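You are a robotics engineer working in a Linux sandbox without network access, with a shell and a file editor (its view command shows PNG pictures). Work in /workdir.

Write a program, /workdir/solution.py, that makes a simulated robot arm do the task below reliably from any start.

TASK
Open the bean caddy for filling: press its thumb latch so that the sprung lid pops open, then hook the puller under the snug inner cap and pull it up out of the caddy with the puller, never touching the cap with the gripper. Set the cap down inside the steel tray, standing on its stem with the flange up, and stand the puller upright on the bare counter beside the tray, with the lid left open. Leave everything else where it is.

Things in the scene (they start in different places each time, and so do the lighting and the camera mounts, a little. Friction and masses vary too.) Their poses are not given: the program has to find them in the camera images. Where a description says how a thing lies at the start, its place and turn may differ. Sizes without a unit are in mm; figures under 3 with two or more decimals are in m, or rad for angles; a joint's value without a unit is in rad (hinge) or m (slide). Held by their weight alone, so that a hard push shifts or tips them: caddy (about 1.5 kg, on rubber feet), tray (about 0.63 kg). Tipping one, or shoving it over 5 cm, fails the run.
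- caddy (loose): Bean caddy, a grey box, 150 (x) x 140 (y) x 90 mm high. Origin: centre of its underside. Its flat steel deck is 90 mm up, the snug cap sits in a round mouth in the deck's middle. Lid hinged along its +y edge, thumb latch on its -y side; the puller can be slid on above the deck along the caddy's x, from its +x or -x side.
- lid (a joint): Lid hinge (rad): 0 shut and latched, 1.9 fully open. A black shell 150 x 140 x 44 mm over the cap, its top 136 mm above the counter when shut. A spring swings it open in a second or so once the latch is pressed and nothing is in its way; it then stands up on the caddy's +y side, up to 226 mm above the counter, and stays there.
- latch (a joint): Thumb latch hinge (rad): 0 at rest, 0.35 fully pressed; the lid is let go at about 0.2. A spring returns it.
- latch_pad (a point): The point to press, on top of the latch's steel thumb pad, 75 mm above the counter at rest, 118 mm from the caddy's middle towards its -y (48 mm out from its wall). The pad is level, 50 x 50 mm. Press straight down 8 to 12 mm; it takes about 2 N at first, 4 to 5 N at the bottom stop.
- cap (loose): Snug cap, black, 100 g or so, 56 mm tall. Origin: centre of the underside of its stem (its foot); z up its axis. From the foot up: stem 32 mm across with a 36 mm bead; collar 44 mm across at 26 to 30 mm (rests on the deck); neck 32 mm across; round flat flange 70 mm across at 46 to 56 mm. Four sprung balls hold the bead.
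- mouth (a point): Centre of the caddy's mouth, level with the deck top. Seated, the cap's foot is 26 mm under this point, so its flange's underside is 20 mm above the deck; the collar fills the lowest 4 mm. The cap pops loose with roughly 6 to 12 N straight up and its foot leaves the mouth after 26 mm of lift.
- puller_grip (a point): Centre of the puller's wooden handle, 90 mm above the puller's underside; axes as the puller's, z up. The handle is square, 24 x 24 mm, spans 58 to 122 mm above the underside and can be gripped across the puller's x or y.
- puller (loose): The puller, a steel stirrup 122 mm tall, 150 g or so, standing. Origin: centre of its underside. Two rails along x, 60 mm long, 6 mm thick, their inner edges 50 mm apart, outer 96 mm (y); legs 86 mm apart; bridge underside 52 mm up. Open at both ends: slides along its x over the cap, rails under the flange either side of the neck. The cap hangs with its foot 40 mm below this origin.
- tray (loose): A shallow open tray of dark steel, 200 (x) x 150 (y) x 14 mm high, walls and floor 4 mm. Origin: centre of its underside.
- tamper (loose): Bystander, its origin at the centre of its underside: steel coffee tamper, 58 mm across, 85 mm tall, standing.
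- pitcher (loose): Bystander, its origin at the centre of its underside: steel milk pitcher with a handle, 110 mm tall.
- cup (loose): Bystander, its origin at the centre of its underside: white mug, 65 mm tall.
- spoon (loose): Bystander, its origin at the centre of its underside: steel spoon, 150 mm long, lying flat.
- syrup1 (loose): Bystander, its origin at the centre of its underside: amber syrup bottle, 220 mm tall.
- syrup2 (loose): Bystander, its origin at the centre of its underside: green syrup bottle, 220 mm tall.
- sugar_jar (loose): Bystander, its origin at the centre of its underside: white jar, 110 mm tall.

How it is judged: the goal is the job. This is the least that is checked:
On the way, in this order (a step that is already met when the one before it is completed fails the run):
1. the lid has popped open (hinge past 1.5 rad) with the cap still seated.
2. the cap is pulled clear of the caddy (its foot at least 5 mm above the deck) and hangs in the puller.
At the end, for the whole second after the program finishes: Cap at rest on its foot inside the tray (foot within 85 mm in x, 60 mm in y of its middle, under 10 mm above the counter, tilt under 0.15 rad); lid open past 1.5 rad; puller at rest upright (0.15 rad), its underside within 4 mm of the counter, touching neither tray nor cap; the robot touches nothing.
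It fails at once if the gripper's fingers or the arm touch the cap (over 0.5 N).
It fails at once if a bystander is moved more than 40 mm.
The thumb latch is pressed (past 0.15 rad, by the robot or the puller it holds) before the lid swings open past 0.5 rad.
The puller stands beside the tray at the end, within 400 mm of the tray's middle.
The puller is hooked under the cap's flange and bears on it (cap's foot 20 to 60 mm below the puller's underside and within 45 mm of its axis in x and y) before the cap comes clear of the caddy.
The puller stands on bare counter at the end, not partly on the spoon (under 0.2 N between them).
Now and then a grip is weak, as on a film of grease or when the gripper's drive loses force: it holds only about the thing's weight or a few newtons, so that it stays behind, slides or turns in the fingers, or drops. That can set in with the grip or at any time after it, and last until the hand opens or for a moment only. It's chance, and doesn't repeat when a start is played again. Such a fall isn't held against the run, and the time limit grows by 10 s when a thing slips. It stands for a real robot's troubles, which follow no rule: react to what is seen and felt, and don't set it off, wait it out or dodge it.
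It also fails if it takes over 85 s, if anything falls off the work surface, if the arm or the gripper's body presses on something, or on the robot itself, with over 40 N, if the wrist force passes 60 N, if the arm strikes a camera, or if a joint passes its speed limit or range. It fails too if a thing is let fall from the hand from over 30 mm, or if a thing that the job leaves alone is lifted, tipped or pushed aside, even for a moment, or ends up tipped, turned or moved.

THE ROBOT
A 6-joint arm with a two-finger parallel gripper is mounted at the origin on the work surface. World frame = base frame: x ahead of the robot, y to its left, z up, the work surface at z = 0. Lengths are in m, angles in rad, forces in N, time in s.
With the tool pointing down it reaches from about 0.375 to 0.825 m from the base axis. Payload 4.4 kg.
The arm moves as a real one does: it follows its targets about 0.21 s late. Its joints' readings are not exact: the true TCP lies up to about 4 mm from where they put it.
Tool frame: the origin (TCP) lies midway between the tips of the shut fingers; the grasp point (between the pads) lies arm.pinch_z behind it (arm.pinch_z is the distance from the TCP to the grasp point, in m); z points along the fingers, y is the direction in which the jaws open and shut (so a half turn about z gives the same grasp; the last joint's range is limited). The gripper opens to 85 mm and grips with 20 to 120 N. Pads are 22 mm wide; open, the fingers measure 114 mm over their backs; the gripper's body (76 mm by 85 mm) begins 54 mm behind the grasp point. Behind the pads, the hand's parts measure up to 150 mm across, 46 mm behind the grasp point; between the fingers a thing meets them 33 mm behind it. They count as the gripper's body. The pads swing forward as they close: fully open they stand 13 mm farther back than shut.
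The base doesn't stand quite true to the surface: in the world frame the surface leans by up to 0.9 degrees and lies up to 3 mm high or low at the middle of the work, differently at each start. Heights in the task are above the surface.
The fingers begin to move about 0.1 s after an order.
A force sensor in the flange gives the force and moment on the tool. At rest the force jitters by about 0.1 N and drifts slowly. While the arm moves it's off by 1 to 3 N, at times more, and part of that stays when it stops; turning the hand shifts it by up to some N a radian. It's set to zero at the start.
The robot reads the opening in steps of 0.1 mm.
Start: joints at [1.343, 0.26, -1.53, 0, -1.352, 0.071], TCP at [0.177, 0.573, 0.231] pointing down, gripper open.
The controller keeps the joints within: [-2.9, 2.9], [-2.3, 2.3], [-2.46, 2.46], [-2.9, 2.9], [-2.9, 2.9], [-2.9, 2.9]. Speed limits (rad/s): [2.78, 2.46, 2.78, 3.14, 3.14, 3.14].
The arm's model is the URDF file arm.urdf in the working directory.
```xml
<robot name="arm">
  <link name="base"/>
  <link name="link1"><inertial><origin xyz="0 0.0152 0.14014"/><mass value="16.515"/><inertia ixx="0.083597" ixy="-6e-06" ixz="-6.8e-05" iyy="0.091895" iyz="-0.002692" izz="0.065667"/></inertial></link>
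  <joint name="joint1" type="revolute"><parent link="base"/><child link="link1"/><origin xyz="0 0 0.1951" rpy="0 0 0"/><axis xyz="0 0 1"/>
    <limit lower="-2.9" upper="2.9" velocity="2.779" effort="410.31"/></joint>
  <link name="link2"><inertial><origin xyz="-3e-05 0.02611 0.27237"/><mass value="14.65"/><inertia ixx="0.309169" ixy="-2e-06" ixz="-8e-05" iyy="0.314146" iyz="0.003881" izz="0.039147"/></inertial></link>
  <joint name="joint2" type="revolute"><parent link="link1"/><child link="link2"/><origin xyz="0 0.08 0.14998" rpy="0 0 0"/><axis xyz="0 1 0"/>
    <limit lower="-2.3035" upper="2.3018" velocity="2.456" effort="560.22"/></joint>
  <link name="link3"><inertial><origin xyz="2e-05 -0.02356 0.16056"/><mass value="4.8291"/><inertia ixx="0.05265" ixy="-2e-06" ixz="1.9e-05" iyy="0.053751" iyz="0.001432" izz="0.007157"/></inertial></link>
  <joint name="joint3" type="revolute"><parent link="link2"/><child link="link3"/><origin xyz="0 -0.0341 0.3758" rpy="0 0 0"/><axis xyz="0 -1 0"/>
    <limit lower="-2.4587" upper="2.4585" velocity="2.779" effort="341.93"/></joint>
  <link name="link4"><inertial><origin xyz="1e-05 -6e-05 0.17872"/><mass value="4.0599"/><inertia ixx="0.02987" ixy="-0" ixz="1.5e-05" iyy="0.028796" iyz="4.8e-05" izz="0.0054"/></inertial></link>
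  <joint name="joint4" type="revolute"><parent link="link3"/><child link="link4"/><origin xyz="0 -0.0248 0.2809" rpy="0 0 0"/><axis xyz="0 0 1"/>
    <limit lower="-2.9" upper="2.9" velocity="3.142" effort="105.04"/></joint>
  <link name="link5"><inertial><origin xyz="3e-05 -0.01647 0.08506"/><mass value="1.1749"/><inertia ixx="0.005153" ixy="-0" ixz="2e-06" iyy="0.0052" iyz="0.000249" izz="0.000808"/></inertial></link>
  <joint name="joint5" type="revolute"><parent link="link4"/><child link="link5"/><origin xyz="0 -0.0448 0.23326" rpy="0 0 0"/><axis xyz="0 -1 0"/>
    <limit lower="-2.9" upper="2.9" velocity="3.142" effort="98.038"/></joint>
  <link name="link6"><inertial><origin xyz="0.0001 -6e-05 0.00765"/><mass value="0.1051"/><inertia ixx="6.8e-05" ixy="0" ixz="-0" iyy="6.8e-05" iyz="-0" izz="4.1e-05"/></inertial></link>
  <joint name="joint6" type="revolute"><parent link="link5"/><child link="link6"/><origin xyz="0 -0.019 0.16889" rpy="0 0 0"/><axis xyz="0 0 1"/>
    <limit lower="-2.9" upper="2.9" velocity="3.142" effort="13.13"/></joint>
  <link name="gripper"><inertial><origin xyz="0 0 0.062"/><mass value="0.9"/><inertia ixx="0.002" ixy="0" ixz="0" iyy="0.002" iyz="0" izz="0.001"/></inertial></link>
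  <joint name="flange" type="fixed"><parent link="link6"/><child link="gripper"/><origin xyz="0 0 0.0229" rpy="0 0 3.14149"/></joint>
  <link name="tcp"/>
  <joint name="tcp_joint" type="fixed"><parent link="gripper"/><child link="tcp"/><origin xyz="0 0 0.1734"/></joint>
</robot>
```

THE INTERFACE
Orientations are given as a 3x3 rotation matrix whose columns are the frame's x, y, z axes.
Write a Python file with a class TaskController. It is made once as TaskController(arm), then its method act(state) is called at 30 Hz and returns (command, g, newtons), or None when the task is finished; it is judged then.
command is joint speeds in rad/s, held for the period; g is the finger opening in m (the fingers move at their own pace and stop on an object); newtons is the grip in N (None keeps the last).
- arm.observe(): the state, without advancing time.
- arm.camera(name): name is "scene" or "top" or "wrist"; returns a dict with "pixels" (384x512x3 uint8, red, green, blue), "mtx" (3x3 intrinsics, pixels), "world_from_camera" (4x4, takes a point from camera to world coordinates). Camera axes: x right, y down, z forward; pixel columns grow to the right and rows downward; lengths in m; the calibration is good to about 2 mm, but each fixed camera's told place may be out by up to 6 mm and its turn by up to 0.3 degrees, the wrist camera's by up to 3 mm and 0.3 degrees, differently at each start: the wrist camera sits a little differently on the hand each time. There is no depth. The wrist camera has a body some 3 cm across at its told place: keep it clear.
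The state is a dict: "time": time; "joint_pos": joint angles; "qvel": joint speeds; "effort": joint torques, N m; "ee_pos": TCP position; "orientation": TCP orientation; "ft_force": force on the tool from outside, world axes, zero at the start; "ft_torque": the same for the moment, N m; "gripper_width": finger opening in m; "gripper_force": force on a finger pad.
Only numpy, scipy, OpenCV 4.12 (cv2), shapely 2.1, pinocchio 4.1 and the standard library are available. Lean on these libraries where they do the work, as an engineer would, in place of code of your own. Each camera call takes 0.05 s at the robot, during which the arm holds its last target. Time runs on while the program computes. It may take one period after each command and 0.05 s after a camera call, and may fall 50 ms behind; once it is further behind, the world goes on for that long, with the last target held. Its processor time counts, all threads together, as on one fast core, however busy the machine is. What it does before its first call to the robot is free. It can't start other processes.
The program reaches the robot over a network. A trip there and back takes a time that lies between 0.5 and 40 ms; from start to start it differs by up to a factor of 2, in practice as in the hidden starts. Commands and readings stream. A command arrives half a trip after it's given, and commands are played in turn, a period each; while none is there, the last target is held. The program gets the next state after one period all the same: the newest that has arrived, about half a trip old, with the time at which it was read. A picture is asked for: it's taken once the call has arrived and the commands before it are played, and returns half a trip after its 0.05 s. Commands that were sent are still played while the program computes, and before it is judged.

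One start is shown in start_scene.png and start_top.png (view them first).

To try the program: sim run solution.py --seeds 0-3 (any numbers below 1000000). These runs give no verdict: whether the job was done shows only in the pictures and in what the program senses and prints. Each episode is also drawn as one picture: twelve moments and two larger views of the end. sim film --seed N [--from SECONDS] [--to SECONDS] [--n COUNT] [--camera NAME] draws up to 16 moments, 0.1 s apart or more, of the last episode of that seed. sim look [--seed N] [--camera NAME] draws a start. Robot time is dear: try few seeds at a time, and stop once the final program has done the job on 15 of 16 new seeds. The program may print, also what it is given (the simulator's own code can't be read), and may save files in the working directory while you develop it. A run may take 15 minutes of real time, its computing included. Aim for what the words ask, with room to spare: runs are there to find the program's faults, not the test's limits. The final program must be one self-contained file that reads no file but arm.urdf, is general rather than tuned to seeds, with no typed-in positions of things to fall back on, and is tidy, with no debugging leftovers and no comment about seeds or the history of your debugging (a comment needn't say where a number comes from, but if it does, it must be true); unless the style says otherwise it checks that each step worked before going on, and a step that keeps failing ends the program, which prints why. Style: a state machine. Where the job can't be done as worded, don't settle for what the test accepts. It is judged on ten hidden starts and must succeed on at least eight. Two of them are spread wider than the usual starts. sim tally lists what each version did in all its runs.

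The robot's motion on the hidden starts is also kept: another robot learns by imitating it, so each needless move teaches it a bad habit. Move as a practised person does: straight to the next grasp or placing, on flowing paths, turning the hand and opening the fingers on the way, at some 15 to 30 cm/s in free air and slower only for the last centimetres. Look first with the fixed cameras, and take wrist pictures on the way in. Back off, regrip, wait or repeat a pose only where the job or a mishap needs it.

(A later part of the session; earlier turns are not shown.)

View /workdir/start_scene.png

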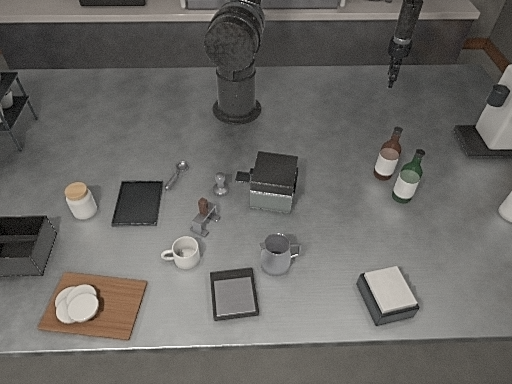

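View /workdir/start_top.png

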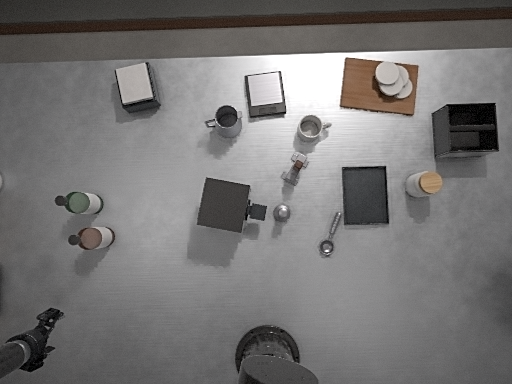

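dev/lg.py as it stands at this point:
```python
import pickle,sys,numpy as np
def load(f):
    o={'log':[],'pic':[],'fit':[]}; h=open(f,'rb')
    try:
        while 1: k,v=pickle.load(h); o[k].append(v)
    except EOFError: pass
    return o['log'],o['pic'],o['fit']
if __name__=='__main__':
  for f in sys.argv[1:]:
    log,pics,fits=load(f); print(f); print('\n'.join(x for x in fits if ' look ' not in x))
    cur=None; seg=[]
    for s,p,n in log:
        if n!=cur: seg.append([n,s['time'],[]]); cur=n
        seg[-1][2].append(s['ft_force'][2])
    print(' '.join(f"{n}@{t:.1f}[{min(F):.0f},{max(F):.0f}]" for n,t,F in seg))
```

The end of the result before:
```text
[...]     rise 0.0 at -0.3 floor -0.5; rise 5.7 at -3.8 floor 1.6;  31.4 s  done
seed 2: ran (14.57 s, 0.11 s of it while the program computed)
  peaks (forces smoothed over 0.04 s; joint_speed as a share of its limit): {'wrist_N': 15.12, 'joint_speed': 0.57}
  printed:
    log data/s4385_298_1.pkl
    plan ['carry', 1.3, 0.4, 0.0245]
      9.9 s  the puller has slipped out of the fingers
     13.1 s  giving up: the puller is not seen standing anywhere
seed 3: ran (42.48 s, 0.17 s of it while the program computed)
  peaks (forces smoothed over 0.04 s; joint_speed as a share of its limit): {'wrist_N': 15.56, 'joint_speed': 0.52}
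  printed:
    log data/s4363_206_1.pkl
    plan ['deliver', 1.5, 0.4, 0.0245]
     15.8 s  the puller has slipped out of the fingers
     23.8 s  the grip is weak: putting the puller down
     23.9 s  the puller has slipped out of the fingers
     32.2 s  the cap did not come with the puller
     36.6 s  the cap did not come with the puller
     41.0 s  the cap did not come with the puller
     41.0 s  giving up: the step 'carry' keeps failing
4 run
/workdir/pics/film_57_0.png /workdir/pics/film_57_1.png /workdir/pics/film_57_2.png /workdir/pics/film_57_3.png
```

```bash
cd /workdir; python3 dev/lg.py data/s4458_268_1.pkl data/s4363_206_1.pkl | cut -c1-400 | awk '$1>12 || $1 !~ /^[0-9]/' | head -120; sim film --seed 2 --from 9.2 --to 11 --n 12; sim film --seed 3 --from 15.0 --to 25 --n 16
```

```text
data/s4458_268_1.pkl
13.3 pull STIRRUP c=0.10 d=[ 1.3  0.7 -9.9] z=99.6 held=[-1.7 -3.4 92.7] p=0.025
13.3 pull STIRRUP c=0.10 d=[ 1.3  0.7 -9.9] z=99.6 held=[-1.7 -3.4 92.7] p=0.025
13.3 pull STIRRUP c=0.08 d=[-3.8 -2.7 -6.1] z=103.5 held=[ 4.  -0.  88.8] p=-0.010
13.3 pull STIRRUP c=0.09 d=[ 4.1 -4.  -9.3] z=100.6 held=[-10.    1.3  91.7] p=0.181
13.3 pull STIRRUP c=0.13 d=[-0.7 -0.1 -7.5] z=89.0 held=[ -4.   -2.6 103.3] p=0.033
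13.3 pull STIRRUP c=0.11 d=[-5.1  0.5 -8.5] z=88.0 held=[  2.6  -3.2 104.3] p=-0.078
13.3 pull STIRRUP c=0.10 d=[ 2.6 -3.8  3.1] z=100.0 held=[-10.3   1.1  92.3] p=0.187
13.3 pull STIRRUP c=0.13 d=[-1.  -0.   5.3] z=88.9 held=[ -4.3  -2.7 103.4] p=0.036
13.3 pull STIRRUP c=0.11 d=[-5.3  0.6  4.1] z=87.5 held=[  1.2  -3.3 104.8] p=-0.058
13.3 pull STIRRUP c=0.09 d=[-4.  -3.2 -6.1] z=78.7 held=[-18.2   0.5 113.6] p=0.191
13.3 pull STIRRUP c=0.09 d=[-3.9  4.9  5.6] z=76.2 held=[ -7.4  -7.6 116.1] p=0.013
13.3 pull STIRRUP c=0.11 d=[-4.1  0.6 16.6] z=87.0 held=[  1.1  -3.3 105.3] p=-0.060
13.3 pull STIRRUP c=0.11 d=[-5.8 -2.9 -6.6] z=65.4 held=[-20.4   0.2 126.9] p=0.149
13.9 regrip STIRRUP c=0.14 d=[-0.2  0.1 -5.9] z=90.1 held=[ -4.4  -2.7 109.1] p=0.033
13.9 regrip STIRRUP c=0.14 d=[-0.2  0.1 -5.9] z=90.1 held=[ -4.4  -2.7 109.1] p=0.033
13.9 regrip STIRRUP c=0.10 d=[-4.2 -2.8  2. ] z=97.8 held=[  3.8   0.2 101.4] p=-0.056
13.9 regrip STIRRUP c=0.10 d=[ 3.   0.2 -5.1] z=91.5 held=[-13.9  -2.8 107.7] p=0.176
13.9 regrip STIRRUP c=0.14 d=[-0.1  0.1  7. ] z=89.9 held=[ -4.4  -2.8 109.3] p=0.032
13.9 regrip STIRRUP c=0.09 d=[-6.2  0.4  6.9] z=89.6 held=[  1.1  -3.  109.6] p=-0.058
13.9 regrip STIRRUP c=0.09 d=[ 0.3 -1.1 -3.8] z=80.1 held=[-16.8  -1.5 119.1] p=0.165
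13.9 regrip STIRRUP c=0.09 d=[-3.2  4.3  8.9] z=79.0 held=[ -7.7  -7.  120.3] p=0.023
13.9 regrip STIRRUP c=0.01 d=[-5.6 -3.9 12.1] z=81.8 held=[  0.9   1.2 117.4] p=-0.060
13.9 regrip STIRRUP c=0.09 d=[-5.5 -3.5 -7.9] z=63.8 held=[-23.5   0.8 135.4] p=0.175
13.9 regrip STIRRUP c=0.04 d=[-6.1 -2.   2.9] z=60.1 held=[-11.3  -0.6 139.2] p=0.014
13.9 regrip STIRRUP c=0.04 d=[-0.4 -3.   6.2] z=63.3 held=[  6.1   0.3 135.9] p=-0.068
13.9 regrip STIRRUP c=0.08 d=[-5.1 -3.6  0.2] z=58.8 held=[-22.5   0.9 140.4] p=0.135
15.2 fetch PULLER c=0.17 d=[ 1.8 -0.7 -0.3] z=86.0
18.2 pull STIRRUP c=0.10 d=[-0.3  3.4 -9.6] z=99.0 held=[-1.3 -3.8 91.1] p=0.050
18.2 pull STIRRUP c=0.10 d=[-0.3  3.4 -9.6] z=99.0 held=[-1.3 -3.8 91.1] p=0.050
18.2 pull STIRRUP c=0.08 d=[-4.4 -0.3 -6.5] z=102.1 held=[ 5.2 -0.1 88. ] p=-0.037
18.2 pull STIRRUP c=0.05 d=[ 3.4 -2.7 -7.8] z=100.9 held=[-8.4  2.3 89.2] p=0.151
18.2 pull STIRRUP c=0.14 d=[-3.2  2.2 -8.5] z=87.1 held=[ -4.3  -2.5 103. ] p=0.027
18.2 pull STIRRUP c=0.09 d=[-4.8 -0.9 -0.6] z=95.0 held=[ 4.3  0.5 95.1] p=-0.064
18.2 pull STIRRUP c=0.13 d=[ 6.6  2.  -7.7] z=87.8 held=[ -5.3  -2.4 102.3] p=0.048
18.2 pull STIRRUP c=0.15 d=[-3.2  2.2  4.4] z=87.0 held=[ -4.2  -2.6 103.1] p=0.025
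18.2 pull STIRRUP c=0.09 d=[-6.1  2.1  4.3] z=86.8 held=[  2.5  -2.5 103.3] p=-0.083
18.2 pull STIRRUP c=0.15 d=[6.4 2.2 4.5] z=87.0 held=[ -4.3  -2.6 103.1] p=0.026
18.2 pull STIRRUP c=0.15 d=[-3.4  2.3 17. ] z=86.6 held=[ -4.4  -2.7 103.5] p=0.027
18.2 pull STIRRUP c=0.02 d=[-6.8  2.3  9.6] z=79.0 held=[  1.3  -2.7 111.1] p=-0.073
18.2 pull STIRRUP c=0.06 d=[-4.6 -0.1  2.3] z=72.9 held=[-15.5  -0.3 117.2] p=0.118
18.7 regrip STIRRUP c=0.12 d=[ 0.5  0.  -4.3] z=86.9 held=[ -4.1  -2.7 107.8] p=0.026
18.7 regrip STIRRUP c=0.12 d=[ 0.5  0.  -4.3] z=86.9 held=[ -4.1  -2.7 107.8] p=0.026
18.7 regrip STIRRUP c=0.10 d=[-6.4  1.1 -0.9] z=90.1 held=[  1.5  -3.7 104.6] p=-0.045
18.7 regrip STIRRUP c=0.09 d=[ 2.4 -1.1 -0.5] z=91.3 held=[-14.3  -1.6 103.4] p=0.198
18.7 regrip STIRRUP c=0.12 d=[0.4 0.1 8.4] z=86.6 held=[ -4.1  -2.8 108.1] p=0.026
18.7 regrip STIRRUP c=0.10 d=[-6.   0.4  7.6] z=85.7 held=[  0.9  -3.1 109.1] p=-0.061
18.7 regrip STIRRUP c=0.09 d=[-1.9 -1.4 -6.5] z=73.0 held=[-19.6  -1.3 121.8] p=0.181
18.7 regrip STIRRUP c=0.11 d=[-3.7  5.5  7.1] z=72.4 held=[ -8.6  -8.2 122.3] p=0.016
18.7 regrip STIRRUP c=0.02 d=[-5.6 -4.3 12.9] z=78.0 held=[  0.6   1.6 116.8] p=-0.062
18.7 regrip STIRRUP c=0.09 d=[-4.7 -3.2 -7.4] z=59.4 held=[-22.9   0.5 135.4] p=0.155
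18.7 regrip STIRRUP c=0.03 d=[-6.  -2.3  5.3] z=57.6 held=[-11.3  -0.3 137.1] p=0.011
18.7 regrip STIRRUP c=0.03 d=[-3.1 -3.8 -3.1] z=49.2 held=[  3.9   1.1 145.6] p=-0.055
18.7 regrip STIRRUP c=0.08 d=[-6.5 -3.8 -4.1] z=49.9 held=[-24.6   1.1 144.8] p=0.136
19.4 fetch PULLER c=0.16 d=[ 1.  -0.1  0. ] z=86.4
22.5 pull STIRRUP c=0.17 d=[-1.   2.2  1. ] z=109.7 held=[-1.8 -2.1 80.2] p=0.028
23.0 pull STIRRUP c=0.19 d=[ 0.2  0.1 -0. ] z=139.1 held=[-1.5 -2.2 80.2] p=0.026
23.0 pull CAP c=0.00 d=[-3.1 -0.8  0. ] z=60.2
23.0 pull CAP c=0.30 d=[ 0.6 -3.4 -0. ] z=99.0
25.2 deliver STIRRUP c=0.19 d=[-0.1 -0.1 -1.1] z=169.5 held=[-1.7 -2.1 81.4] p=0.024
25.2 deliver CAP c=0.28 d=[-0.6  0.5 -0. ] z=129.4
25.2 deliver TRAY c=0.20 d=[-1.6 -7.6 -1.8] z=-2.9
26.3 set_down STIRRUP c=0.18 d=[0.1 0.1 0.3] z=56.7 held=[-1.6 -2.2 81.1] p=0.024
26.3 set_down CAP c=0.23 d=[ 0.4 -0.3  0. ] z=16.6
26.9 set_down STIRRUP c=0.18 d=[0.1 0.  0.2] z=42.2 held=[-1.5 -2.2 80.9] p=0.023
27.1 set_down STIRRUP c=0.18 d=[ 0.1 -0.   0.1] z=38.8 held=[-1.4 -2.2 80.8] p=0.023
27.7 slide_off STIRRUP c=0.15 d=[ 0.  -0.   0.1] z=35.0 held=[-1.4 -2.2 80.7] p=0.023
27.7 slide_off CAP c=-0.01 d=[ 1.7 -1.8  0. ] z=-5.2
27.7 slide_off CAP c=0.19 d=[ 1.3 -0.3  0. ] z=4.1
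31.4 check PULLER c=0.18 d=[ 0.4 -0.5 -1.3] z=-0.9
31.4 check CAP c=0.00 d=[-0.  0.  0.] z=4.1
31.4 check CAP c=0.12 d=[ 8.6 -1.7  0. ] z=4.1
31.4 check CAP c=0.18 d=[1.6 9.1 0. ] z=4.1
31.4 check LID c=0.33 d=[-6.9 11.8 10.7] z=73.5
31.4 check LID c=0.05 d=[ 2.1 -8.4 -5.7] z=82.4
press@0.0[-3,6] fetch@5.0[-2,6] carry@8.3[-4,13] slide_on@11.4[-3,-1] pull@12.5[-2,3] regrip@13.3[-3,5] fetch@14.7[-2,10] slide_on@17.2[-2,-0] pull@17.5[-1,-0] regrip@18.2[-1,0] fetch@19.0[-2,6] slide_on@21.4[1,10] pull@21.7[-16,-1] deliver@23.0[-4,-1] set_down@26.1[-4,-1] slide_off@27.1[-2,-1] park@28.3[-3,0] check@30.5[-3,1] @31.4[2,2]
data/s4363_206_1.pkl
13.3 pull STIRRUP c=0.20 d=[-0.1  0.  -0.2] z=110.5 held=[-1.  -0.7 82.3] p=0.001
13.7 pull STIRRUP c=0.19 d=[-0.1  0.   0.1] z=138.0 held=[-1.  -0.7 82.2] p=0.005
13.7 pull CAP c=0.00 d=[-4.  -3.3  0. ] z=61.6
13.7 pull CAP c=0.27 d=[-0.5 -0.3  0. ] z=98.0
16.5 search PULLER c=0.05 d=[11.2 -5.3  0. ] z=-3.9
19.2 search PULLER c=0.17 d=[ 3.4 -0.6  0. ] z=-3.9
19.2 search PULLER c=0.18 d=[-1.6  2.1  0. ] z=-3.9
19.2 search PULLER c=0.09 d=[7.7 7.2 0. ] z=86.1
19.2 search PULLER c=0.04 d=[ 16.2 -13.8   0. ] z=86.1
21.7 fetch PULLER c=0.21 d=[-2.5  4.1 -0.1] z=-3.9
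23.8 carry STIRRUP c=0.14 d=[  0.1  -2.6 -10.1] z=25.8 held=[-0.7  2.6 91. ] p=0.048
23.8 carry STIRRUP c=0.14 d=[  0.1  -2.6 -10.1] z=25.8 held=[-0.7  2.6 91. ] p=0.048
23.8 carry STIRRUP c=0.09 d=[ -4.2  -2.7 -10.1] z=25.9 held=[ 5.9  2.7 90.9] p=-0.056
23.8 carry STIRRUP c=0.11 d=[ 4.5 -2.6 -8.6] z=27.5 held=[-7.2  2.7 89.4] p=0.138
23.8 carry STIRRUP c=0.16 d=[-2.3  0.4 -6.8] z=16.2 held=[ -3.1  -0.4 100.6] p=0.030
23.8 carry STIRRUP c=0.12 d=[-7.5  0.2 -9.7] z=12.9 held=[  2.6  -0.2 103.8] p=-0.080
23.8 carry STIRRUP c=0.13 d=[ 0.1  0.6 -6.3] z=17.3 held=[-11.3  -0.5  99.6] p=0.157
23.8 carry STIRRUP c=0.16 d=[-2.2  0.5  5.9] z=15.9 held=[ -3.1  -0.4 101. ] p=0.028
23.8 carry STIRRUP c=0.10 d=[-5.   0.5  5. ] z=14.8 held=[  3.6  -0.5 101.9] p=-0.083
23.8 carry STIRRUP c=0.16 d=[6.4 0.5 7.1] z=16.9 held=[-3.7 -0.5 99.9] p=0.043
23.8 carry STIRRUP c=0.12 d=[-5.1 -0.9  6.9] z=3.9 held=[ -5.9   0.9 113. ] p=0.003
23.8 carry STIRRUP c=0.05 d=[ 3.5 -2.2 -3.1] z=-5.5 held=[ 12.8   2.3 122.2] p=-0.112
23.8 carry STIRRUP c=0.11 d=[-4.7 -0.9  7.8] z=5.8 held=[-14.7   0.9 111.2] p=0.135
24.6 search PULLER c=0.19 d=[-12.2   3.5  -0.4] z=-4.1
24.9 fetch PULLER c=0.19 d=[-0.3 -0.1 -0.7] z=-4.9
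27.0 carry STIRRUP c=0.17 d=[2.  0.7 4.1] z=37.0 held=[ 0.9 -0.6 77.4] p=-0.002
28.7 carry STIRRUP c=0.20 d=[-0.4 -0.2  1. ] z=139.1 held=[ 0.5 -0.4 76.4] p=0.013
28.7 carry CAP c=0.03 d=[-7.4 11.2  0. ] z=61.6
29.5 carry STIRRUP c=0.21 d=[ 1.1 -0.1  0.2] z=101.6 held=[ 1.6 -0.2 76.2] p=-0.004
29.5 carry CAP c=0.03 d=[-8.9 11.2  0. ] z=61.6
31.7 pull STIRRUP c=0.23 d=[-0.   0.1 -0.3] z=110.3 held=[ 1.6 -0.4 76.5] p=-0.006
32.2 pull STIRRUP c=0.23 d=[-0.4  0.1  0. ] z=137.7 held=[ 1.2 -0.5 76.5] p=0.000
32.2 pull CAP c=0.01 d=[ 2.9 -1.7  0. ] z=61.6
32.2 pull CAP c=0.05 d=[-4.2 -3.5  0. ] z=97.7
32.5 carry STIRRUP c=0.20 d=[-0.   0.1 -0.1] z=163.5 held=[ 1.1 -0.5 76.6] p=0.000
33.2 carry STIRRUP c=0.23 d=[-0.2  0.  -0. ] z=124.7 held=[ 0.9 -0.6 76.6] p=0.004
33.2 carry CAP c=0.03 d=[-11.1   6.9   0. ] z=61.6
34.0 carry STIRRUP c=0.21 d=[-0.2 -0.1  0.1] z=100.9 held=[ 0.7 -0.5 76.5] p=0.009
34.0 carry CAP c=0.04 d=[-10.   10.1   0. ] z=61.6
36.1 pull STIRRUP c=0.23 d=[ 0.9 -0.1 -0. ] z=110.6 held=[ 1.5 -0.4 76.5] p=-0.006
36.6 pull STIRRUP c=0.23 d=[-0.3  0.1  0. ] z=138.0 held=[ 1.3 -0.5 76.5] p=-0.001
36.6 pull CAP c=0.02 d=[ 2.8 -1.7  0. ] z=61.6
36.6 pull CAP c=0.06 d=[-4.3 -3.6 -0. ] z=98.0
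picture: /workdir/pics/part_0_2.png
picture: /workdir/pics/part_1_3.png
```

View /workdir/pics/part_0_2.png

View /workdir/pics/part_1_3.png

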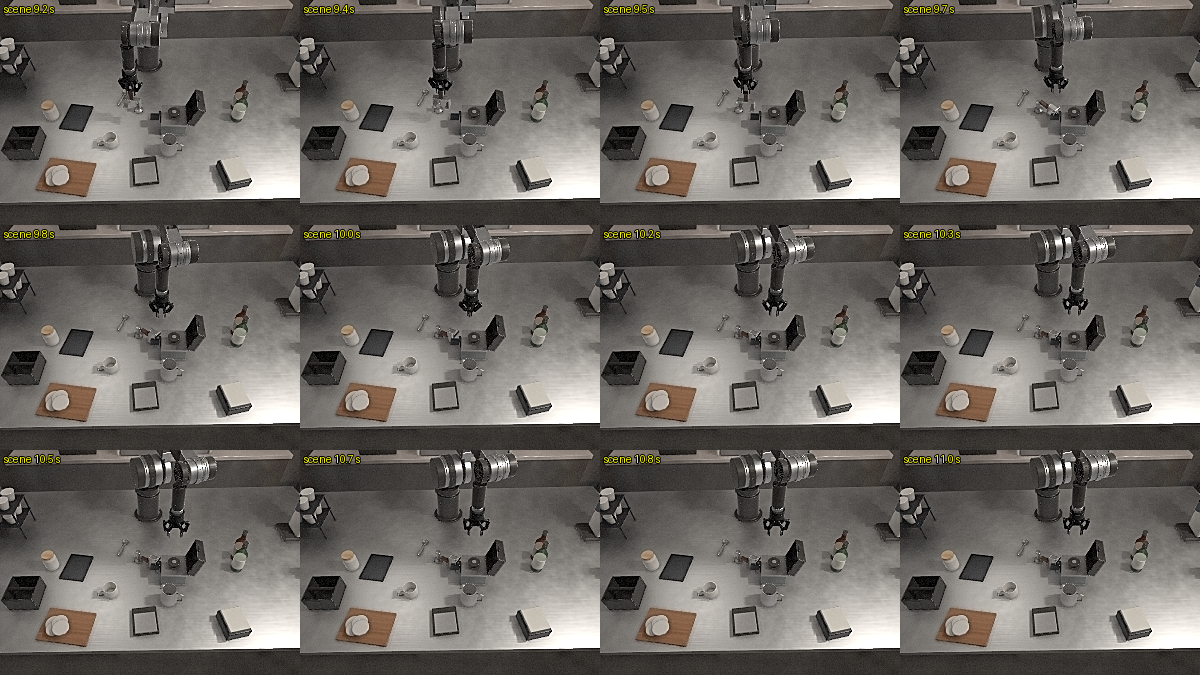

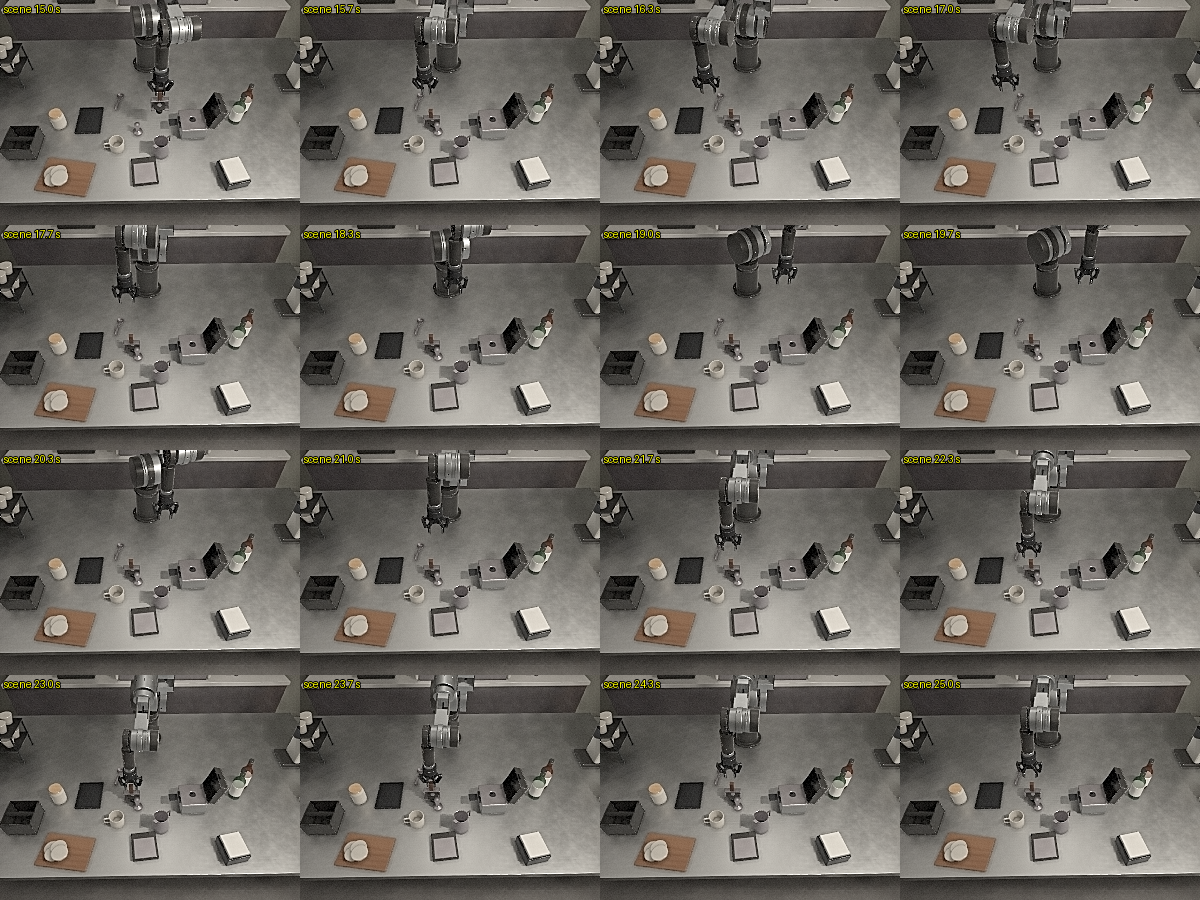

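```bash
cd /workdir; python3 - <<'E'
import sys; sys.path.insert(0,'dev')
from lg import *
for f,a,b in (('4458_268_1',16.3,18.4),('4363_206_1',22.7,24),('4458_268_1',20.7,22)):
    log,_,_=load(f'data/s{f}.pkl')
    for s,p,n in log[::2]:
        if a<s['time']<b: print(n,f"{s['time']:.2f} {p[2]*1000:.1f} {s['ee_pos'][2]*1000:.1f}",s['ft_force'].round(1),round(s['gripper_width'],4),round(s['gripper_force'],1))
    print()
E
sim film --seed 3 --from 21.5 --to 27 --n 6 --camera wrist
```

```text
fetch 16.34 166.0 168.4 [-6.4 -1.  -0. ] 0.055 0.0
fetch 16.41 166.0 168.1 [-6.6 -1.1  0.4] 0.055 0.0
fetch 16.48 166.0 167.8 [-6.7 -1.  -0.1] 0.0467 0.0
fetch 16.54 166.0 167.7 [-6.8 -1.1  0.3] 0.0368 0.0
fetch 16.61 166.0 167.5 [-6.3 -1.8  1. ] 0.0267 0.3
fetch 16.68 166.1 167.5 [-7.7 -0.4  8.9] 0.0237 23.6
fetch 16.74 166.6 167.5 [-7.3 -0.3  9.8] 0.0237 23.7
fetch 16.81 167.8 167.5 [-7.6 -0.2  9.7] 0.0237 23.7
fetch 16.88 169.7 167.4 [-6.8 -0.6  0.7] 0.0237 22.5
fetch 16.94 171.9 167.4 [-6.7 -0.5  0.5] 0.0239 7.0
fetch 17.01 174.0 167.4 [-6.8 -0.5  0.2] 0.0239 6.0
fetch 17.07 175.6 167.4 [-6.6 -0.8 -0. ] 0.0239 5.9
fetch 17.14 176.5 167.4 [-6.  -0.3  0.3] 0.0239 5.8
slide_on 17.21 176.7 167.4 [-6.6 -0.  -0.2] 0.0239 5.7
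slide_on 17.27 176.7 167.7 [-6.6 -0.9 -0.5] 0.0239 5.6
slide_on 17.34 176.7 169.3 [-6.6 -1.4 -2.2] 0.0239 5.6
slide_on 17.41 176.7 171.9 [-6.9 -1.5 -1.2] 0.0239 5.5
pull 17.48 176.7 174.5 [-6.1 -1.1 -0.4] 0.0239 5.0
pull 17.54 177.2 176.4 [-6.5 -0.6 -0.3] 0.0239 4.6
pull 17.61 178.5 177.4 [-6.9 -0.9 -0.3] 0.0239 4.5
pull 17.68 180.3 177.6 [-6.6 -1.1 -0.6] 0.0239 5.7
pull 17.74 182.0 177.8 [-6.2 -0.1 -0.9] 0.0239 5.8
pull 17.81 183.8 178.2 [-6.3 -0.5 -0.5] 0.0239 5.8
pull 17.88 185.6 179.3 [-6.3 -1.  -0.7] 0.0239 5.8
pull 17.94 187.4 181.0 [-6.1 -0.7 -0.7] 0.0239 5.8
pull 18.01 189.2 183.1 [-6.6 -0.8 -1. ] 0.0239 5.8
pull 18.07 190.9 185.3 [-6.  -0.5 -0.1] 0.0239 5.8
pull 18.14 192.3 187.4 [-6.  -1.5 -0.8] 0.0239 5.8
pull 18.21 193.3 189.3 [-6.4 -1.  -0.9] 0.0239 5.8
regrip 18.33 194.3 192.1 [-5.9 -1.4 -0.8] 0.0238 5.8

fetch 22.75 76.1 80.9 [ 1.4 -2.2 -0.7] 0.055 0.0
fetch 22.82 76.1 78.1 [ 0.2 -3.1 -0.6] 0.055 0.0
fetch 22.88 76.1 77.3 [ 0.1 -2.5 -0.2] 0.055 0.0
fetch 22.95 76.1 77.2 [ 0.7 -2.7  0.5] 0.055 0.0
fetch 23.02 76.1 77.2 [ 1.1 -2.8 -0.6] 0.0467 0.0
fetch 23.08 76.1 77.1 [ 0.8 -2.6 -0.3] 0.0368 0.0
fetch 23.15 76.1 77.0 [ 0.8 -2.6 -0.6] 0.0267 0.0
carry 23.22 76.4 76.9 [ 0.5 -3.2  6.1] 0.0237 26.3
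carry 23.28 78.5 76.9 [ 0.5 -3.2  6.4] 0.0237 26.3
carry 23.35 83.8 76.9 [ 0.3 -3.2  6.3] 0.0237 26.3
carry 23.42 93.1 76.9 [ 0.5 -2.9  0.5] 0.0237 25.5
carry 23.48 106.2 77.1 [ 0.6 -2.1 -1.9] 0.0238 20.6
carry 23.55 122.3 78.8 [ 1.7 -2.4 -2. ] 0.0238 16.6
carry 23.62 139.7 83.6 [ 0.7 -2.1 -3. ] 0.0238 16.3
carry 23.68 157.3 93.5 [-0.4 -3.1 -3.1] 0.0238 16.2
carry 23.75 174.3 108.3 [ 1.1 -2.9 -2.4] 0.0238 13.0
search 23.93 183.0 155.5 [ 1.5 -2.   1.6] 0.0069 0.0

fetch 20.75 166.4 167.8 [-6.6 -1.4  0.2] 0.0418 0.0
fetch 20.82 166.4 167.7 [-6.6 -1.5  0.4] 0.0317 0.0
fetch 20.88 166.4 167.5 [-7.2 -2.4  1.5] 0.0237 27.8
fetch 20.95 166.6 167.5 [-6.1 -4.2  5. ] 0.0237 28.2
fetch 21.02 167.6 167.5 [-6.2 -4.3  5.7] 0.0237 28.3
fetch 21.08 169.2 167.5 [-6.2 -3.8  5.6] 0.0237 28.3
fetch 21.15 171.4 167.5 [-6.1 -4.1  5.4] 0.0237 28.3
fetch 21.22 173.5 167.5 [-5.9 -4.   6. ] 0.0237 28.3
fetch 21.28 175.2 167.5 [-5.9 -4.1  5.7] 0.0237 28.3
fetch 21.35 176.1 167.5 [-6.2 -3.9  5.6] 0.0237 28.3
slide_on 21.42 176.3 167.5 [-3.3 -3.4 10.1] 0.0233 69.1
slide_on 21.48 176.4 167.5 [-3.4 -1.5  8.3] 0.0233 69.1
slide_on 21.55 176.4 167.5 [-3.4 -0.7  9.1] 0.0233 69.1
slide_on 21.62 176.4 167.5 [-4.2 -0.8  6.8] 0.0233 69.0
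pull 21.68 176.4 168.1 [-5.6 -1.7 -1.5] 0.0233 68.5
pull 21.75 176.8 169.5 [-6.4 -2.  -1.9] 0.0233 68.5
pull 21.82 178.1 171.6 [-6.  -1.5 -1.2] 0.0233 68.5
pull 21.88 179.9 173.7 [-6.7 -1.  -1.6] 0.0233 68.6
pull 21.95 181.7 175.3 [-6.4 -0.9 -2.1] 0.0233 68.6

picture: /workdir/pics/part_2_3.png
```

```bash
cd /workdir; python3 - <<'E'
import sys,glob; sys.path.insert(0,'dev')
from lg import *
for f in sorted(glob.glob('data/s4*.pkl')):
    log,_,_=load(f); o={}
    for s,p,n in log:
        if .02<s['gripper_width']<.0242 and n!='press': o.setdefault(n,[]).append(s['gripper_force'])
    print(f,' '.join(f"{n}:{min(v):.0f}-{max(v):.0f}" for n,v in o.items()))
E
```

View /workdir/pics/part_2_3.png

```text
data/s4186_15_0.pkl fetch:0-0 carry:20-71 slide_on:71-71 pull:69-71 deliver:71-71 set_down:71-71 slide_off:71-71 park:71-71
data/s4300_238_0.pkl fetch:0-0 carry:23-38 slide_on:36-36 pull:36-72 deliver:72-72 set_down:72-72 slide_off:72-72 park:72-72
data/s4344_155_0.pkl fetch:0-0 carry:22-69 slide_on:69-69 pull:69-71 deliver:71-71 set_down:71-71 slide_off:71-71 park:71-71
data/s4355_54_0.pkl fetch:0-0 carry:22-70 slide_on:70-70 pull:69-71 deliver:71-71 set_down:71-71 slide_off:71-71 park:71-71
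data/s4363_206_0.pkl fetch:0-0 carry:68-69 slide_on:68-68 pull:68-71 deliver:71-71 set_down:71-71 slide_off:71-71 park:9-71
data/s4363_206_1.pkl fetch:0-0 carry:13-72 slide_on:71-72 pull:69-72 deliver:0-71 search:0-0 regrip:9-9 finish_move:72-72 :72-72
data/s4378_413_0.pkl fetch:0-0 carry:20-70 slide_on:70-70 pull:69-71 deliver:71-71 set_down:71-71 slide_off:71-71 park:71-71
data/s4385_298_0.pkl fetch:0-0 carry:68-70 slide_on:68-69 pull:68-71 deliver:71-71 set_down:71-71 slide_off:71-71 park:71-71
data/s4385_298_1.pkl fetch:0-0 carry:0-71 search:0-0
data/s4407_218_0.pkl fetch:0-0 carry:20-68 slide_on:68-68 pull:68-71 deliver:70-70 set_down:70-70 slide_off:70-70 park:70-71
data/s4424_160_0.pkl fetch:0-0 carry:10-72 slide_on:72-72 pull:70-72 deliver:71-72 set_down:71-71 slide_off:71-71 park:71-72
data/s4441_108_0.pkl fetch:0-0 carry:26-70 slide_on:70-70 pull:69-71 deliver:71-71 set_down:71-71 slide_off:71-71 park:71-71
data/s4458_268_0.pkl fetch:0-0 carry:68-70 slide_on:69-69 pull:69-71 deliver:71-71 set_down:71-71 slide_off:71-71 park:71-71
data/s4458_268_1.pkl fetch:0-28 carry:22-70 slide_on:5-70 pull:4-71 regrip:6-69 deliver:71-71 set_down:71-71 slide_off:71-71 park:71-71
data/s4482_50_0.pkl fetch:0-0 carry:68-69 slide_on:68-68 pull:68-71 deliver:71-71 set_down:71-71 slide_off:71-71 park:71-71
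data/s4482_50_1.pkl fetch:0-0 carry:22-68 regrip:0-0 search:0-0 slide_on:68-68 pull:68-71 deliver:70-71 set_down:71-71 slide_off:71-71 park:71-71
data/s4530_323_0.pkl fetch:0-0 carry:22-70 slide_on:70-70 pull:69-71 deliver:71-71 set_down:71-71 slide_off:71-71 park:71-71
data/s4533_318_0.pkl fetch:0-0 carry:20-69 slide_on:68-68 pull:68-71 deliver:71-71 set_down:71-71 slide_off:71-71 park:71-71
data/s4534_87_0.pkl fetch:0-0 carry:23-69 slide_on:23-23 pull:23-72 deliver:71-72 set_down:71-71 slide_off:71-72 park:72-72
data/s4643_230_0.pkl fetch:0-0 carry:22-71 slide_on:71-71 pull:69-71 deliver:71-71 set_down:71-71 slide_off:71-71 park:71-71
data/s4688_358_0.pkl fetch:0-0 carry:22-71 slide_on:71-71 pull:52-72 deliver:72-72 set_down:72-72 slide_off:72-72 park:72-72
data/s4755_178_0.pkl fetch:0-0 carry:23-69 slide_on:69-69 pull:69-70 deliver:70-70 set_down:70-70 slide_off:70-70 park:70-71
data/s4799_90_0.pkl fetch:0-0 carry:19-72 slide_on:72-72 pull:70-72 deliver:72-72 set_down:72-72 slide_off:72-72 park:72-72
data/s4807_84_0.pkl fetch:0-0 carry:24-30 slide_on:29-29 pull:29-73 deliver:72-72 set_down:72-72 slide_off:72-72 park:72-72
```

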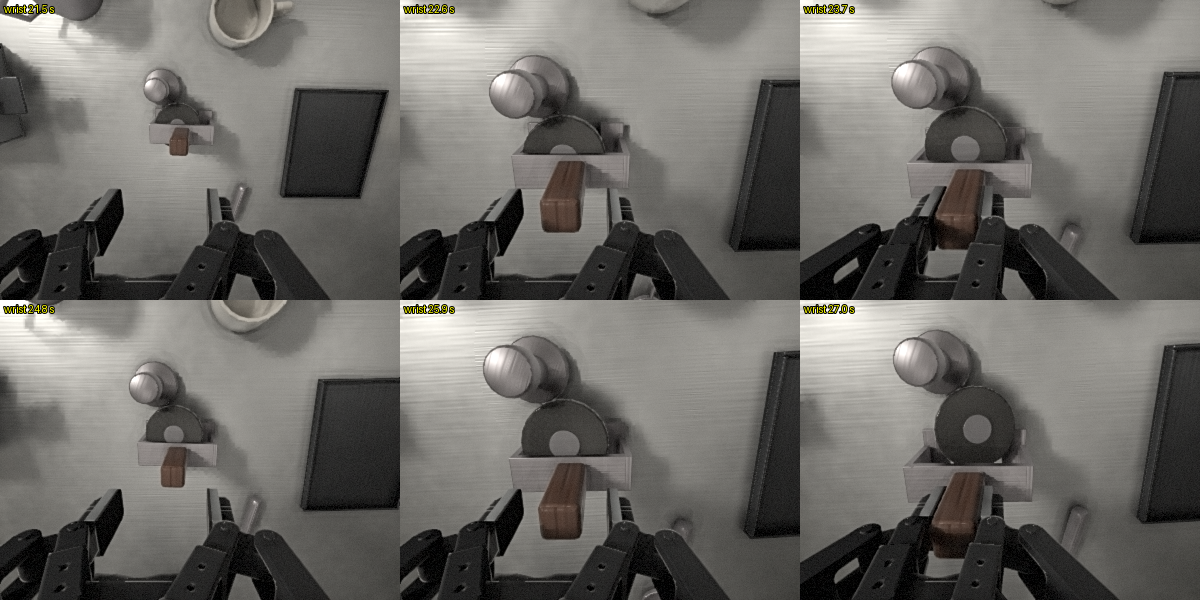

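```bash
cd /workdir; python3 - <<'E'
import sys; sys.path.insert(0,'dev')
from lg import *
np.set_printoptions(linewidth=250,suppress=True)
for f,nm in (('4424_160_0','carry'),('4688_358_0','pull'),('4363_206_0','park'),('4799_90_0','carry')):
    log,_,_=load(f'data/s{f}.pkl'); L=[s for s,p,n in log if n==nm]; L=L[-20:] if nm=='park' else L[:36]
    print(f,nm); print(np.array([[s['gripper_force'],s['ft_force'][2],s['gripper_width']*1e4,s['ee_pos'][2]*1e3] for s in L]).T.round().astype(int))
E
```

```text
4424_160_0 carry
[[ 27  27  27  27  27  27  27  27  26  26  71  71  71  38  15  11  10  71  71  71  71  71  71  71  71  71  71  71  71  71  71  72  72  72  72  72]
 [  6   8   9   9   8   8   9   8   3  -2  -2  -2  -3  -3  -4  -3  -2  -3  -2  -1  -1   0  -2  -1  -2  -2   0   0   0   0   0   0  -2  -2  -1   1]
 [237 237 237 237 237 237 237 237 237 237 232 232 232 236 238 239 239 232 232 232 232 232 232 232 232 232 232 232 232 232 232 232 232 232 232 232]
 [ 79  79  79  79  79  79  79  79  79  80  80  81  83  86  91  96 103 111 119 143 151 159 166 172 178 183 189 193 198 202 207 210 213 216 218 219]]
4688_358_0 pull
[[ 71  71  71  71  71  71  71  71  71  71  71  71  58  55  54  53  53  53  53  52  71  70  72  72  72  72  72  72  72  72  72  72  72  72  72  72]
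 [ -2  -1  -1  -2  -2  -2  -1  -1  -1  -2  -2  -1  -1  -1  -2  -2  -3  -3  -6  -4 -13 -14  -3  -5  -7  -4  -3  -4  -3  -3  -4  -4  -4  -4  -3  -2]
 [232 232 232 232 232 232 232 232 232 232 232 232 234 234 234 234 234 234 234 234 232 232 232 232 232 232 232 232 232 232 232 232 232 232 232 232]
 [180 181 181 181 181 181 181 181 181 182 182 182 183 183 184 185 185 186 187 188 189 190 192 193 194 198 199 200 201 202 203 204 206 209 211 215]]
4363_206_0 park
[[ 71  71  71  71  71  71  71  71  34  14  11   9   9   9   9   9   9   9   9   0]
 [ -1  -1  -1  -1  -2  -2  -2  -1  -2  -1  -1  -1   1   1   1   0   1   0   0   0]
 [232 232 232 232 232 232 232 232 236 238 239 239 239 239 239 239 239 239 239 275]
 [ 82  82  82  82  81  81  81  81  81  81  81  81  81  81  80  81  81  81  81  81]]
4799_90_0 carry
[[ 22  22  22  22  22  22  22  22  22  19  69  69  69  69  69  69  69  69  69  69  72  71  72  72  72  72  72  72  72  72  72  72  72  72  72  72]
 [ 12  15  16  16  16  16  16  16  14   5  -3  -2  -2  -4  -4  -4  -4  -1  -2  -1  -7  -5   1  -1  -1  -1  -1  -3  -1  -1  -2  -3  -2  -1  -1  -1]
 [238 238 238 238 238 238 238 238 238 238 233 233 233 233 233 233 233 233 233 233 232 232 232 232 232 232 232 232 232 232 232 232 232 232 232 232]
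 [ 80  80  80  80  80  80  80  80  80  80  81  82  83  86  90  95 102 110 118 140 149 157 164 171 177 182 188 193 197 201 204 207 210 212 215 217]]
```

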